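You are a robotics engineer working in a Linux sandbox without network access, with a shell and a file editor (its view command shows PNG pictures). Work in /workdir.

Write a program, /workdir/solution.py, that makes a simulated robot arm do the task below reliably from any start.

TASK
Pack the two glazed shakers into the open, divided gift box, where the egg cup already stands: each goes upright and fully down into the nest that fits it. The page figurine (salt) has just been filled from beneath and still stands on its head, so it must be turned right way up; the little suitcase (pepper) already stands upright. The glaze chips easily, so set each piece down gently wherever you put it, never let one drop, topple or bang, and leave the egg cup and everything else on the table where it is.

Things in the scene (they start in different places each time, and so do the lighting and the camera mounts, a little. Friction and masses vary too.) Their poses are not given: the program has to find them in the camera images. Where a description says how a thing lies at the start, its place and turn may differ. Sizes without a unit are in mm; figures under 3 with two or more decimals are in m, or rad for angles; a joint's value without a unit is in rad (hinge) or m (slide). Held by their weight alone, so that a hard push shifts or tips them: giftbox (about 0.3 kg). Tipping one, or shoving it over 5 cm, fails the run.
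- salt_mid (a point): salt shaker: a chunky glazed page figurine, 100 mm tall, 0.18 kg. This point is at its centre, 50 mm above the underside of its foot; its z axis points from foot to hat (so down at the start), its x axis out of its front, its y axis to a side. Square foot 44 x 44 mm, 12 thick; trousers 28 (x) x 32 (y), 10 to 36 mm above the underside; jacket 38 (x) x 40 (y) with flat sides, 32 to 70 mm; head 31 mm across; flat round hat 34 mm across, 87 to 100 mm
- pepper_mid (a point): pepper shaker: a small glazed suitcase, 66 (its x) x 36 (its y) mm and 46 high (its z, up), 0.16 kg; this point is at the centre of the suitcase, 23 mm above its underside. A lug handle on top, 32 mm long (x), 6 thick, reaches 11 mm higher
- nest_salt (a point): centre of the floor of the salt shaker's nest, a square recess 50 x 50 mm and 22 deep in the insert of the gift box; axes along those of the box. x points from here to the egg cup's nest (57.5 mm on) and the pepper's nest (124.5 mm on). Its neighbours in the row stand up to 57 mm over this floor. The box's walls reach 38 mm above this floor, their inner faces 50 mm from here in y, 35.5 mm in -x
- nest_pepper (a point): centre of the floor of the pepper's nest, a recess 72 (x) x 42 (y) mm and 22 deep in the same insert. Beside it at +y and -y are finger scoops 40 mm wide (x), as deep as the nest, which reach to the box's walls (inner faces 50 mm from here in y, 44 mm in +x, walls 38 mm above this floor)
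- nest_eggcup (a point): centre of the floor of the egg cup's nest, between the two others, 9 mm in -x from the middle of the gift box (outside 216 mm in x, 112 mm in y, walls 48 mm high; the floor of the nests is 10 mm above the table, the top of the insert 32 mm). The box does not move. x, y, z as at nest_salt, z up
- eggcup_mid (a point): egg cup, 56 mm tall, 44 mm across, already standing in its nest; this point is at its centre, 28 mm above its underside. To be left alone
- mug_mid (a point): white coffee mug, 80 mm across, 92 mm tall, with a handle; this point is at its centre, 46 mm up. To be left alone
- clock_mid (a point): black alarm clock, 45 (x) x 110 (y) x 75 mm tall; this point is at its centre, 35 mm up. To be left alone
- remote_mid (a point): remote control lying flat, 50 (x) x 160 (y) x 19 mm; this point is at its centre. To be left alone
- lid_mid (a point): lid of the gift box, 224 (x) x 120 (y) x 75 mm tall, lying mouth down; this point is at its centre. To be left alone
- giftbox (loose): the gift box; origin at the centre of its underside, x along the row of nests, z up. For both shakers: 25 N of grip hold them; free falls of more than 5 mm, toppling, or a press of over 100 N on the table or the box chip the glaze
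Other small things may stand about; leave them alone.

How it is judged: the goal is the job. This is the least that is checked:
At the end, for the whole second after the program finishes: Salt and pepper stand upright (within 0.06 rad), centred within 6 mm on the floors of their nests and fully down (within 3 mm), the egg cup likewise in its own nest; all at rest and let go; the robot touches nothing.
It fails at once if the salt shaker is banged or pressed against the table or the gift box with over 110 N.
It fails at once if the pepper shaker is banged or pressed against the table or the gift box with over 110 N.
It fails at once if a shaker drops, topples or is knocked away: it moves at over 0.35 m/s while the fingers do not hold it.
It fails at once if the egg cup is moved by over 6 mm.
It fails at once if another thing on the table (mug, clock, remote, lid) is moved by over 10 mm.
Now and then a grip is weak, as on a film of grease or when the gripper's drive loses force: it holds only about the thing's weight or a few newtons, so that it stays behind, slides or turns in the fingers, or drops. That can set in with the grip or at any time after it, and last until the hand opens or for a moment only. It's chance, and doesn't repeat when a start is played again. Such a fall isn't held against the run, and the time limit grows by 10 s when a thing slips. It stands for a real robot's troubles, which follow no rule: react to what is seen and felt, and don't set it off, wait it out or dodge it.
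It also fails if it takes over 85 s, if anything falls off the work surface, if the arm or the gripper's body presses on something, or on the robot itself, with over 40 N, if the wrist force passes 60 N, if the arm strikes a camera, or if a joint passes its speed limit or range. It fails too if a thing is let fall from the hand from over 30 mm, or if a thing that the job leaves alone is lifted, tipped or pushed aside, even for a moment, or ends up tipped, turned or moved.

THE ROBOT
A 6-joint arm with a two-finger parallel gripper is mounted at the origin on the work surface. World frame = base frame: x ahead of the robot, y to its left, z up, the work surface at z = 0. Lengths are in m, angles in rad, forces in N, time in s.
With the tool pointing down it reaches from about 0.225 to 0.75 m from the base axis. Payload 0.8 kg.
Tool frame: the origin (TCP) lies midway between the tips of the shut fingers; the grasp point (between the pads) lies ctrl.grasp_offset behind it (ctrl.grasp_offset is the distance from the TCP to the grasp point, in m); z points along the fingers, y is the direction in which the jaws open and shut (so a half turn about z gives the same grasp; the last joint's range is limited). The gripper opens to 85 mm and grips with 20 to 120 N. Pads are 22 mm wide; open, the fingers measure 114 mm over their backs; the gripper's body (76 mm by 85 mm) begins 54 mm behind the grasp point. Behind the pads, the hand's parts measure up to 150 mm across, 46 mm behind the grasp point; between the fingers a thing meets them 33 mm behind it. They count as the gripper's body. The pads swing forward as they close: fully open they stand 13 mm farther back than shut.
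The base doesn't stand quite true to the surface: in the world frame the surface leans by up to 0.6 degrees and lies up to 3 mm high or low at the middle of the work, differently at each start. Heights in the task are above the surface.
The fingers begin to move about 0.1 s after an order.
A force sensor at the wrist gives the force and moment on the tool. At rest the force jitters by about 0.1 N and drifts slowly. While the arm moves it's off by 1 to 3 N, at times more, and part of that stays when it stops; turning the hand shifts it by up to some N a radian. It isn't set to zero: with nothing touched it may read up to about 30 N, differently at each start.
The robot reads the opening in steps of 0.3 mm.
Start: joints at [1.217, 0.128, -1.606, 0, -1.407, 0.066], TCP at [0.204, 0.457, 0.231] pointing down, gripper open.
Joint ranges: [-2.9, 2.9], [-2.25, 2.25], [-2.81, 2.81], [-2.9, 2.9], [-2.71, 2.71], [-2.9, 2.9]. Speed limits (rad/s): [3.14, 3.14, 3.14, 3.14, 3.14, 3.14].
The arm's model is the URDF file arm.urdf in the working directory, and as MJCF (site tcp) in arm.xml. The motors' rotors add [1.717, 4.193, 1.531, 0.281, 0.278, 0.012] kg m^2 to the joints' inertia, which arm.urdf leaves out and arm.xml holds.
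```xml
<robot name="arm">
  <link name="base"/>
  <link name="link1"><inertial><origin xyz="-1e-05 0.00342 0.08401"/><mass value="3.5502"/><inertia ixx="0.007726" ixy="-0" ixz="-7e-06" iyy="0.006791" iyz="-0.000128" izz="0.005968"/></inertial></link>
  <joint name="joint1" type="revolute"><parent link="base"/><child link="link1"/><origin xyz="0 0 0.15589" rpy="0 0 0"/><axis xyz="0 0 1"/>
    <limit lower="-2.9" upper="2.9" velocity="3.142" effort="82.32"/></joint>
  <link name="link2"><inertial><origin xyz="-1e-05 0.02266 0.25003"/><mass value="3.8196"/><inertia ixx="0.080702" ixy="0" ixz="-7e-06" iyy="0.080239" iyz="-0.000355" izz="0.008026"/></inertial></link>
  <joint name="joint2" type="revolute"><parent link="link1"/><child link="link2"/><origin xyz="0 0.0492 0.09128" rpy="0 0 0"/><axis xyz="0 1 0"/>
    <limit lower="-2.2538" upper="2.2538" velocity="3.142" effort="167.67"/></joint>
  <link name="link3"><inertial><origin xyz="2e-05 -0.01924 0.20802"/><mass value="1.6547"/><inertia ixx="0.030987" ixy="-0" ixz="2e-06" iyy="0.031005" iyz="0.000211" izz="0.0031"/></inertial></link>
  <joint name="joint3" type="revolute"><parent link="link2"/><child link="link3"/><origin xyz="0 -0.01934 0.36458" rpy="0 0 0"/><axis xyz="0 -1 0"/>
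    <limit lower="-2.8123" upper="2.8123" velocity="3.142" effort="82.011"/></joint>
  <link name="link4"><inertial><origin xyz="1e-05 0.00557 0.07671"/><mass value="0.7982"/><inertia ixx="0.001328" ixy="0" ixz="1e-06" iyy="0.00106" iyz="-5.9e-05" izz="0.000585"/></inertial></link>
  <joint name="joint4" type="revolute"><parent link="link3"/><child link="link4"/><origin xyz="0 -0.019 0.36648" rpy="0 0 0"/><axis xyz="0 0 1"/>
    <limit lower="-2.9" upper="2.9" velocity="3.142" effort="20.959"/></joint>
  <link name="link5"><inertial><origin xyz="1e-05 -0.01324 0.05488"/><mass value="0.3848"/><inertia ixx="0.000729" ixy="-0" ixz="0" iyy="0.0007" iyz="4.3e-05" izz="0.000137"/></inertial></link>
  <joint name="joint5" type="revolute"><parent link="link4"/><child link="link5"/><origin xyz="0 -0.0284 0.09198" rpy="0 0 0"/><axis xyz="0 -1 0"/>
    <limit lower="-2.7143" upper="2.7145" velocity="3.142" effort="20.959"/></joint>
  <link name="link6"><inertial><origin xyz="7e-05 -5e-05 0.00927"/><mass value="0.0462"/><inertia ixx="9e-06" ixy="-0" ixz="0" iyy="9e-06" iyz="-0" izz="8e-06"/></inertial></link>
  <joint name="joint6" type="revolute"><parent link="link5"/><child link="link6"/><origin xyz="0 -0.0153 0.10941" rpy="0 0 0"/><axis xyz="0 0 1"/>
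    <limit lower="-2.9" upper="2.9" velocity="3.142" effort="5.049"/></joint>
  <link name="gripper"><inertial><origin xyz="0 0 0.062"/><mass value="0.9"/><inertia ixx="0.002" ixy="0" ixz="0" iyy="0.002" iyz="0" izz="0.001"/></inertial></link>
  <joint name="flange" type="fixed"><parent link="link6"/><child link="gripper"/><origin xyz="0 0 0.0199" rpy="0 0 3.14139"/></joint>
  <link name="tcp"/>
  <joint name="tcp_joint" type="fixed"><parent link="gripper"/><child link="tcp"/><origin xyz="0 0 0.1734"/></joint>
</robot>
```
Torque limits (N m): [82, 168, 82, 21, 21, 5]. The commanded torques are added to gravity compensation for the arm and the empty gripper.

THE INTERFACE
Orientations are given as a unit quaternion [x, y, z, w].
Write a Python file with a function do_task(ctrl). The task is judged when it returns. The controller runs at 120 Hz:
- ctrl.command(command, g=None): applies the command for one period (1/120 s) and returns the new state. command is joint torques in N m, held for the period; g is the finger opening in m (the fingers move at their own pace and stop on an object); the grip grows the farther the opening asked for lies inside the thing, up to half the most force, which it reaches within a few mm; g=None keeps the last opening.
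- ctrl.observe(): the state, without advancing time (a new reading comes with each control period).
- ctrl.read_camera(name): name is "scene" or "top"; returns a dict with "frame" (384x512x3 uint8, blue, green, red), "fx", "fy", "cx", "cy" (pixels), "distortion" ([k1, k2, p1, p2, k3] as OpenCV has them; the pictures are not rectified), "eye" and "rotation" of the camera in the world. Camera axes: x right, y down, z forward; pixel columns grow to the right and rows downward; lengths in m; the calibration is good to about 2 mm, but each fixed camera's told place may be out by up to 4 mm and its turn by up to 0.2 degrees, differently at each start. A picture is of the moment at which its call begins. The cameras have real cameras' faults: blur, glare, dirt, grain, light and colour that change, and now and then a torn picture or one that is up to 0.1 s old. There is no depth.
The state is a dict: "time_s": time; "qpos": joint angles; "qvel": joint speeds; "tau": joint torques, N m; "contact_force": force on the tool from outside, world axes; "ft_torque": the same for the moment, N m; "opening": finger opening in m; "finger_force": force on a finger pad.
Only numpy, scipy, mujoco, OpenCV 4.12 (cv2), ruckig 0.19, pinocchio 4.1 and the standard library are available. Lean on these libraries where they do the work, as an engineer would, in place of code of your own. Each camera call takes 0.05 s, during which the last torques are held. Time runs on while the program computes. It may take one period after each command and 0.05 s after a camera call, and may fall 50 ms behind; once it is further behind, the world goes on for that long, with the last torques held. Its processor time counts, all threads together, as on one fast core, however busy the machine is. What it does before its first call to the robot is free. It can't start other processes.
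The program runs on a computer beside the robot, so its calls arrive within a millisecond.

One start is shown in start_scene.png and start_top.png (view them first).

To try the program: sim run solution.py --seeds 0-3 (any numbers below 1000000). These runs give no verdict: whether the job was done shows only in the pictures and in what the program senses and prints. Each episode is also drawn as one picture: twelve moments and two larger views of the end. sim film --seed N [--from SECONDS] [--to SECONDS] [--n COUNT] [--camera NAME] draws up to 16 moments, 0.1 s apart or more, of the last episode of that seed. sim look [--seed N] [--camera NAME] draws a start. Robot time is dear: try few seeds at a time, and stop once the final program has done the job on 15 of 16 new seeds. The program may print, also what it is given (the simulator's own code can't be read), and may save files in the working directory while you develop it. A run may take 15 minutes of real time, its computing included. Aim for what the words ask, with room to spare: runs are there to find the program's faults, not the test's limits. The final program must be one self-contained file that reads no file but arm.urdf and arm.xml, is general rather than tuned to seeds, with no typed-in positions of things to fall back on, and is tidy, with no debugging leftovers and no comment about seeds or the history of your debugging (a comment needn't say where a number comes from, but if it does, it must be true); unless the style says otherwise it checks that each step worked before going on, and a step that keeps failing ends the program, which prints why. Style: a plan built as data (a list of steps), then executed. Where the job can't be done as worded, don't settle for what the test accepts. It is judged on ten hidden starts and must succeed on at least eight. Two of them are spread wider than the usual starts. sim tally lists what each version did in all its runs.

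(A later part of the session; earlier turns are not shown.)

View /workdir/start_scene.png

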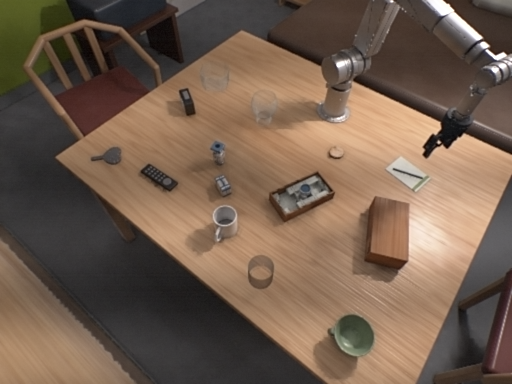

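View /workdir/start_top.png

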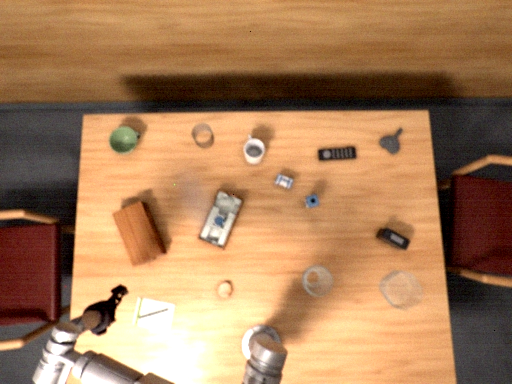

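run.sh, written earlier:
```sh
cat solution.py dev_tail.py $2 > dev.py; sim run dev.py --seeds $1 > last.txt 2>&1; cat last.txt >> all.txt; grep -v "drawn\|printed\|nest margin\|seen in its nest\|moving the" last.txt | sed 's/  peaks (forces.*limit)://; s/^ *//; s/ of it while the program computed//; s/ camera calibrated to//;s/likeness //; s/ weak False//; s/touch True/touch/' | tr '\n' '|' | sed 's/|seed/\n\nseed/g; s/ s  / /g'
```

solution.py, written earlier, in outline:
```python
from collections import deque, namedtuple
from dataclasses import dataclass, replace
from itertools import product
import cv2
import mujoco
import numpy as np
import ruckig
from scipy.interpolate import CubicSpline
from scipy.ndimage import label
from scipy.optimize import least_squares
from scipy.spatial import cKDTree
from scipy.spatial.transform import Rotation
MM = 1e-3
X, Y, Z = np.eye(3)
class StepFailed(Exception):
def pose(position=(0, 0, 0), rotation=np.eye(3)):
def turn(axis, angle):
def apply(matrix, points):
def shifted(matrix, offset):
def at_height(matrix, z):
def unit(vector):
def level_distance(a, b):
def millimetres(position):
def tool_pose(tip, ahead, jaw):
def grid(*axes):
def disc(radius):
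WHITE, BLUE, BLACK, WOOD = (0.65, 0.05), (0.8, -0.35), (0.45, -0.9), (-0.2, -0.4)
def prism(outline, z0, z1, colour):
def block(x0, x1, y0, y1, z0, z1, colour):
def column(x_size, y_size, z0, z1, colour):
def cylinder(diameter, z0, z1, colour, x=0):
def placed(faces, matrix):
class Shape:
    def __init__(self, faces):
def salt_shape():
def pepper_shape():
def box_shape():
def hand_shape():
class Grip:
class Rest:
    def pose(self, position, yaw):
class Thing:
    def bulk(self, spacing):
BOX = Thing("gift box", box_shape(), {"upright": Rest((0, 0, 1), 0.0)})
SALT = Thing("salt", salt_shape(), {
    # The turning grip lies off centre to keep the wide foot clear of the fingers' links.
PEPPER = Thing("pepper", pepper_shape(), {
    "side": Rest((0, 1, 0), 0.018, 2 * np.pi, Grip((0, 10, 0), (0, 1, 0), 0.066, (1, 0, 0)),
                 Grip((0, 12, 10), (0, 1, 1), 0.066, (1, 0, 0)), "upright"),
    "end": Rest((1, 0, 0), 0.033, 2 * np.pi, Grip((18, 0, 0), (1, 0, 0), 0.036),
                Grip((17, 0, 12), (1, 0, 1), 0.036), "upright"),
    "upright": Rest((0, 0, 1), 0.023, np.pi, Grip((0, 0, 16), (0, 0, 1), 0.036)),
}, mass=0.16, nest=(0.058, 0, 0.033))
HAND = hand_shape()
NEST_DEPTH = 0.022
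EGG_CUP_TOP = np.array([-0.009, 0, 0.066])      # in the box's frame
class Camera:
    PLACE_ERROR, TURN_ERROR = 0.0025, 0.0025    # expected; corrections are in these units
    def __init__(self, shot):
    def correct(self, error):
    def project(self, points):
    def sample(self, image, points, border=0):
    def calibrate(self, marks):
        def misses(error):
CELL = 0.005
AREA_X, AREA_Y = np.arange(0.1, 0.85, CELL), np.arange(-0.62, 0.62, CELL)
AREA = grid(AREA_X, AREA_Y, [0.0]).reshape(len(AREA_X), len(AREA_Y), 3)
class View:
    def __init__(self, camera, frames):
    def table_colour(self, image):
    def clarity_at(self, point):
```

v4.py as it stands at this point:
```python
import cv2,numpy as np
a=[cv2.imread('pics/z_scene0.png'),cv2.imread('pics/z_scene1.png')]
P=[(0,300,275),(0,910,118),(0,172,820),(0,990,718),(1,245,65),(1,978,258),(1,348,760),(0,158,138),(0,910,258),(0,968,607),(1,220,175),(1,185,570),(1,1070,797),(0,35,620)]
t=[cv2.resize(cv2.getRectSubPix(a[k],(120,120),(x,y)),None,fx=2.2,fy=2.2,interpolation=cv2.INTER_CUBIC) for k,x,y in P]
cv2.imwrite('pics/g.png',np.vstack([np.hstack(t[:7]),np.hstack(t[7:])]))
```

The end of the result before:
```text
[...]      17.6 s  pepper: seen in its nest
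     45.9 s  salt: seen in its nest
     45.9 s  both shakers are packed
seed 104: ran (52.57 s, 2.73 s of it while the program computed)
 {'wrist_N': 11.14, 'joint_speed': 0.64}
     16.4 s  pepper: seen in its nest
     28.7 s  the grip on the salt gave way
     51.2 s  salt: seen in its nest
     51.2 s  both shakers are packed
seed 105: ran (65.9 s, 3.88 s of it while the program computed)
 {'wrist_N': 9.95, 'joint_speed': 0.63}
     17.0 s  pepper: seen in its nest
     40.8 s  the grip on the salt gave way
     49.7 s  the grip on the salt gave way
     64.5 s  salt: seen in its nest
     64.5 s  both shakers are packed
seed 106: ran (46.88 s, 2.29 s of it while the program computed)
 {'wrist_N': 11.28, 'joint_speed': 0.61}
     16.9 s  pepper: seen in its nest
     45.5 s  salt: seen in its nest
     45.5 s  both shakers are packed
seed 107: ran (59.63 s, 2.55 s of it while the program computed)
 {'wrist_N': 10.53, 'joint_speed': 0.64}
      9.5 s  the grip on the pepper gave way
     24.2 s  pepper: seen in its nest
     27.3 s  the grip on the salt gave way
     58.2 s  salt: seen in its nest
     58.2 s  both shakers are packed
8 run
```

```bash
cd /workdir; sim run solution.py --seeds 108-115 > f2.txt 2>&1; grep -v "drawn\|printed\|moving the\|likeness\|px$\|seen in its" f2.txt | sed 's/  peaks (forces.*limit)://'; sim tally | tail -4
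cat > ends.py <<'E'
import re,sys,cv2,numpy as np
from solution import *
t=[]
for f in sys.argv[1:]:
    s=open(f).read()
    for seed,p in re.findall(r'seed (\d+) drawn, picture: (\S+)',s):
        x,y=map(float,re.search(r'seed %s: ran.*?gift box: upright, at \((-?\d+), (-?\d+)'%seed,s,re.S).groups())
        im=cv2.imread(p)[675:,600:]; c=Camera(dict(fx=342.17,fy=342.17,cx=255.5,cy=191.5,distortion=[0]*5,eye=[1.16,.455,1.065],rotation=[.418,.858,-.266,-.132]))
        u=c.project(np.array([x/1e3,y/1e3,.04]))*600/512
        o=cv2.resize(cv2.getRectSubPix(im,(120,96),tuple(u)),None,fx=4,fy=4,interpolation=cv2.INTER_CUBIC); cv2.putText(o,seed,(5,25),0,.8,(0,0,0),2); t.append(o)
cv2.imwrite('pics/g.png',np.vstack([np.hstack(t[i:i+4]) for i in range(0,len(t),4)]))
E
python ends.py f1.txt f2.txt
```

View /workdir/pics/g.png

```text
seed 108: ran (61.51 s, 3.89 s of it while the program computed)
 {'wrist_N': 10.17, 'joint_speed': 0.63}
     20.1 s  the grip on the salt is weak
     46.5 s  the grip on the salt is weak
     60.1 s  both shakers are packed
seed 109: ran (44.42 s, 2.6 s of it while the program computed)
 {'wrist_N': 11.28, 'joint_speed': 0.63}
     43.0 s  both shakers are packed
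seed 110: ran (48.08 s, 2.64 s of it while the program computed)
 {'wrist_N': 10.36, 'joint_speed': 0.62}
     46.7 s  both shakers are packed
seed 111: ran (60.14 s, 2.83 s of it while the program computed)
 {'wrist_N': 10.43, 'joint_speed': 0.64}
     19.6 s  the grip on the salt gave way
     26.1 s  the grip on the salt gave way
     58.8 s  both shakers are packed
seed 112: ran (47.75 s, 2.47 s of it while the program computed)
 {'wrist_N': 10.53, 'joint_speed': 0.63}
     46.4 s  both shakers are packed
seed 113: ran (47.89 s, 2.37 s of it while the program computed)
 {'wrist_N': 10.8, 'joint_speed': 0.64}
     31.6 s  the grip on the salt gave way
     46.5 s  both shakers are packed
seed 114: ran (56.29 s, 1.88 s of it while the program computed)
 {'wrist_N': 10.5, 'joint_speed': 0.64}
     54.9 s  both shakers are packed
seed 115: ran (50.12 s, 2.58 s of it while the program computed)
 {'wrist_N': 10.78, 'joint_speed': 0.64}
     48.7 s  both shakers are packed
8 run
version 11, dev.py: 8 runs, on seeds 7-14; peak wrist force 17 N, highest fall 0 mm, largest shift of a thing to be left alone 0 mm
version 12, dev.py: 6 runs, on seeds 10-15; peak wrist force 11 N, highest fall 0 mm, largest shift of a thing to be left alone 0 mm
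version 13, dev.py: 2 runs, on seeds 13-14; peak wrist force 10 N, highest fall 6 mm, largest shift of a thing to be left alone 0 mm
version 14, solution.py as it stands: 16 runs, on seeds 100-115; peak wrist force 11 N, highest fall 0 mm, largest shift of a thing to be left alone 0 mm
```

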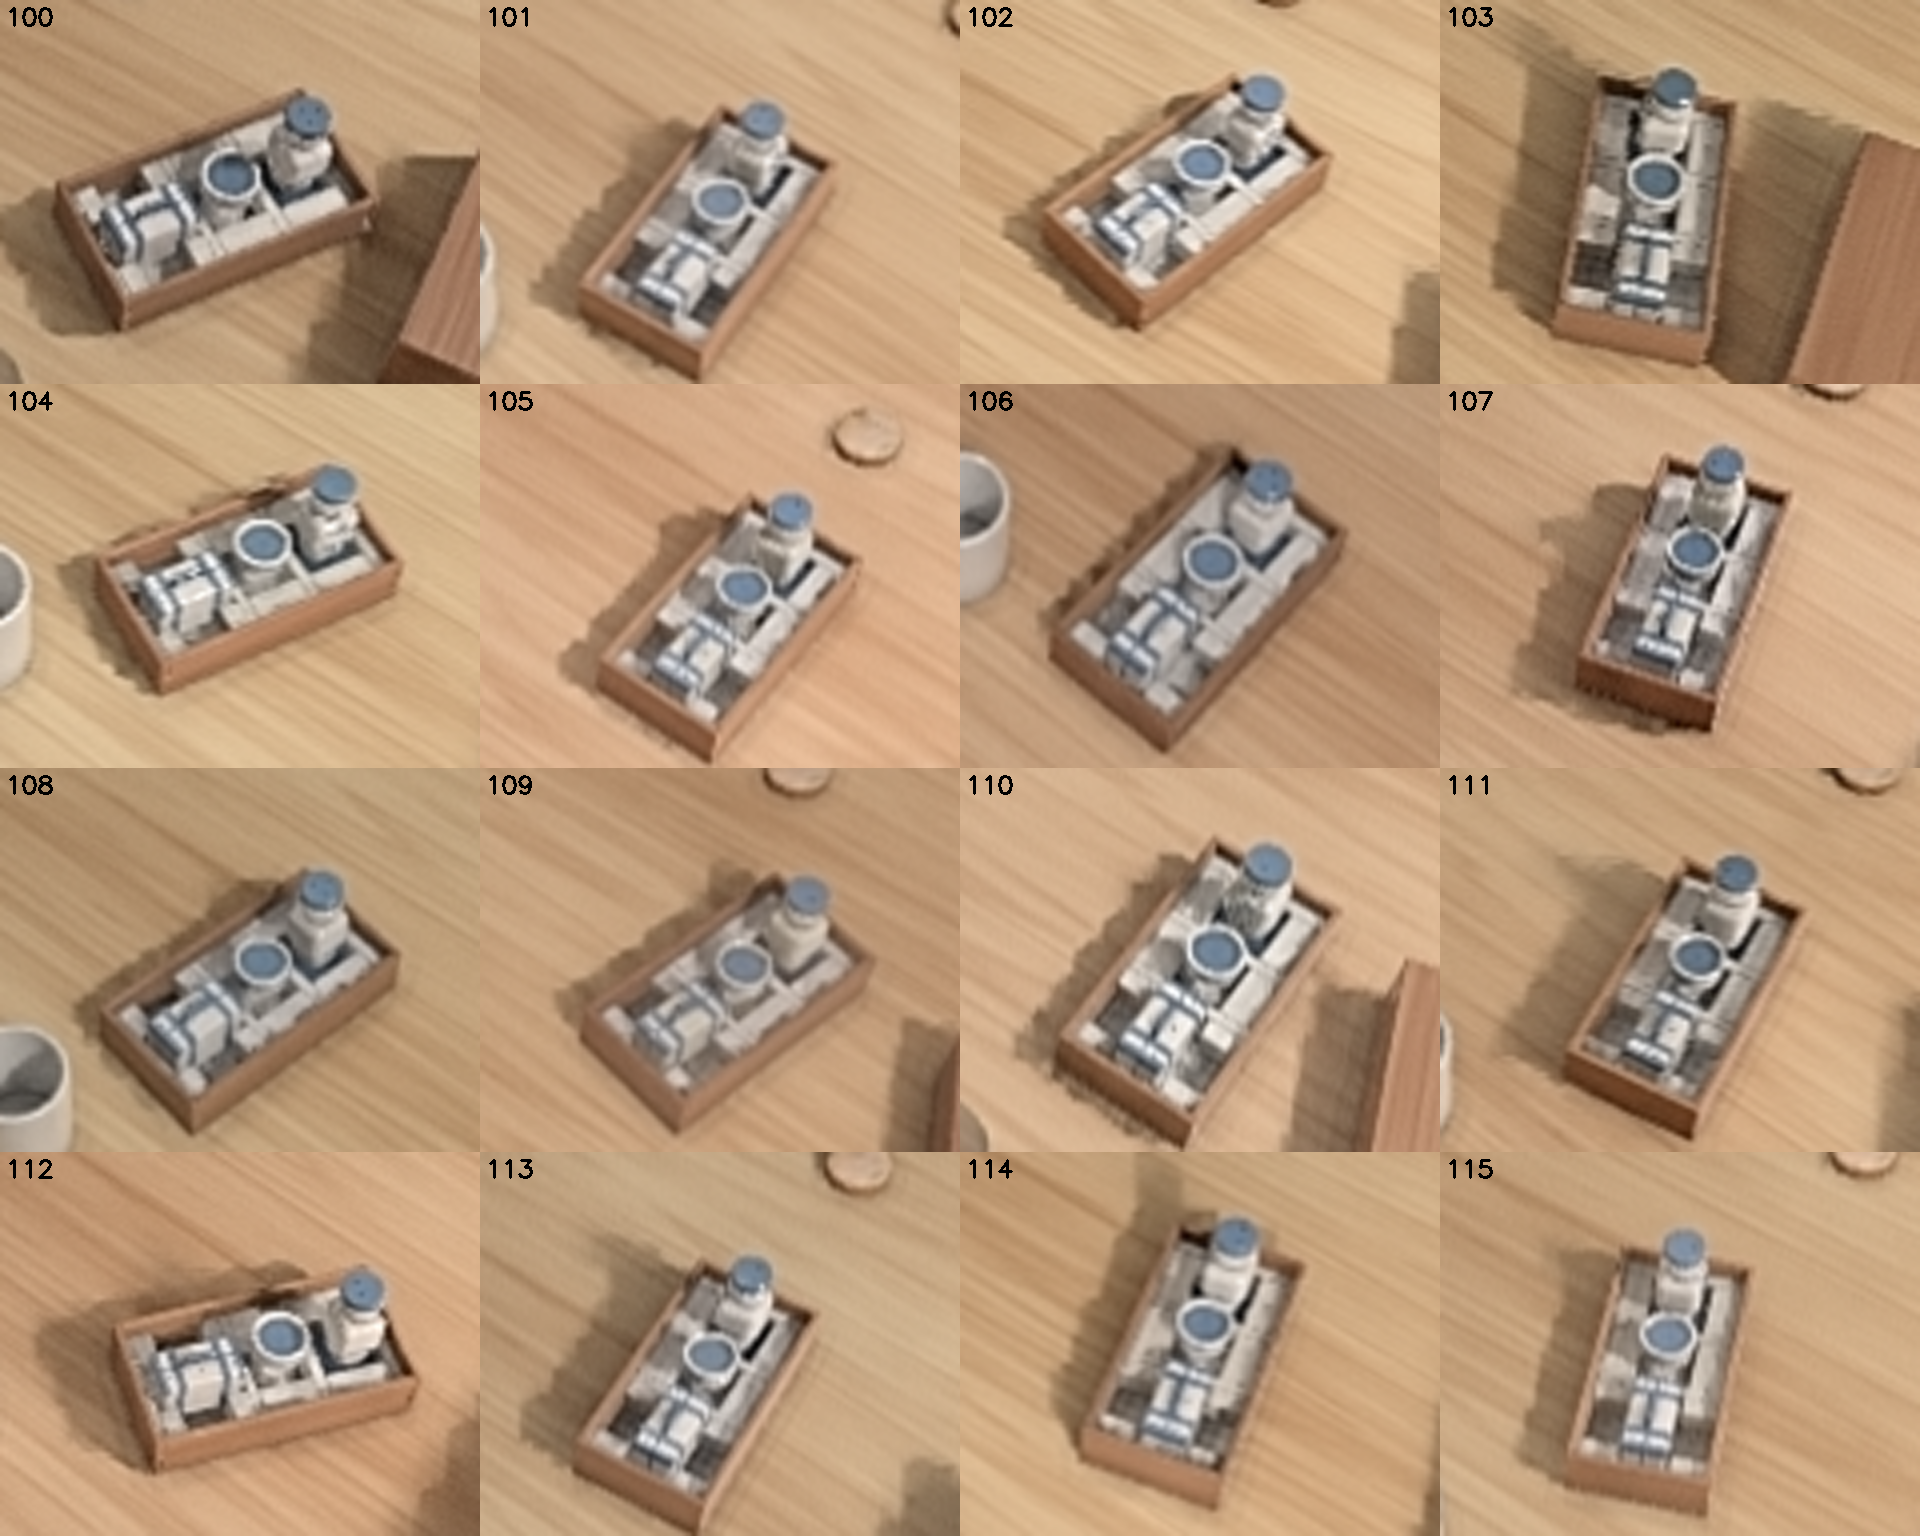

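```bash
cd /workdir; sim tally; cat f1.txt f2.txt | grep -c "met the rim"; grep -n "seed\|debug\|open(" solution.py; grep -A16 "seed 114: ran" f2.txt | grep moving; mkdir -p dev; mv *.py *.txt run.sh data dev/ ; mv dev/solution.py .; rm -rf __pycache__; ls; sim tally | tail -1
```

```text
versions 1-2: 13 runs
version 3, t2.py: 1 runs, on seeds 4; peak wrist force 2 N, highest fall 0 mm, largest shift of a thing to be left alone 0 mm
version 4, dev.py: 2 runs, on seeds 0-1; peak wrist force 14 N, highest fall 0 mm, largest shift of a thing to be left alone 0 mm
version 5, dev.py: 1 runs, on seeds 2; peak wrist force 12 N, highest fall 0 mm, largest shift of a thing to be left alone 0 mm
version 6, dev.py: 1 runs, on seeds 4; peak wrist force 10 N, highest fall 0 mm, largest shift of a thing to be left alone 0 mm
version 7, dev.py: 4 runs, on seeds 3-6; peak wrist force 12 N, highest fall 0 mm, largest shift of a thing to be left alone 1 mm
version 8, dev.py: 1 runs, on seeds 2; peak wrist force 10 N, highest fall 0 mm, largest shift of a thing to be left alone 0 mm
version 9, dev.py: 4 runs, on seeds 3-6; peak wrist force 10 N, highest fall 0 mm, largest shift of a thing to be left alone 6 mm
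version 10, dev.py: 1 runs, on seeds 2; peak wrist force 10 N, highest fall 0 mm, largest shift of a thing to be left alone 0 mm
version 11, dev.py: 8 runs, on seeds 7-14; peak wrist force 17 N, highest fall 0 mm, largest shift of a thing to be left alone 0 mm
version 12, dev.py: 6 runs, on seeds 10-15; peak wrist force 11 N, highest fall 0 mm, largest shift of a thing to be left alone 0 mm
version 13, dev.py: 2 runs, on seeds 13-14; peak wrist force 10 N, highest fall 6 mm, largest shift of a thing to be left alone 0 mm
version 14, solution.py as it stands: 16 runs, on seeds 100-115; peak wrist force 11 N, highest fall 0 mm, largest shift of a thing to be left alone 0 mm
0
      6.2 s  moving the pepper: nest at (588, 218, 29) mm
     16.3 s  moving the salt: head at (370, -395, 50) mm
     24.4 s  moving the salt: side at (370, -395, 21) mm
     34.4 s  moving the salt: upright at (370, -395, 51) mm
     44.3 s  moving the salt: nest at (467, 187, 57) mm
arm.urdf
arm.xml
dev
pics
solution.py
start_scene.png
start_top.png
version 14, solution.py as it stands: 16 runs, on seeds 100-115; peak wrist force 11 N, highest fall 0 mm, largest shift of a thing to be left alone 0 mm
```

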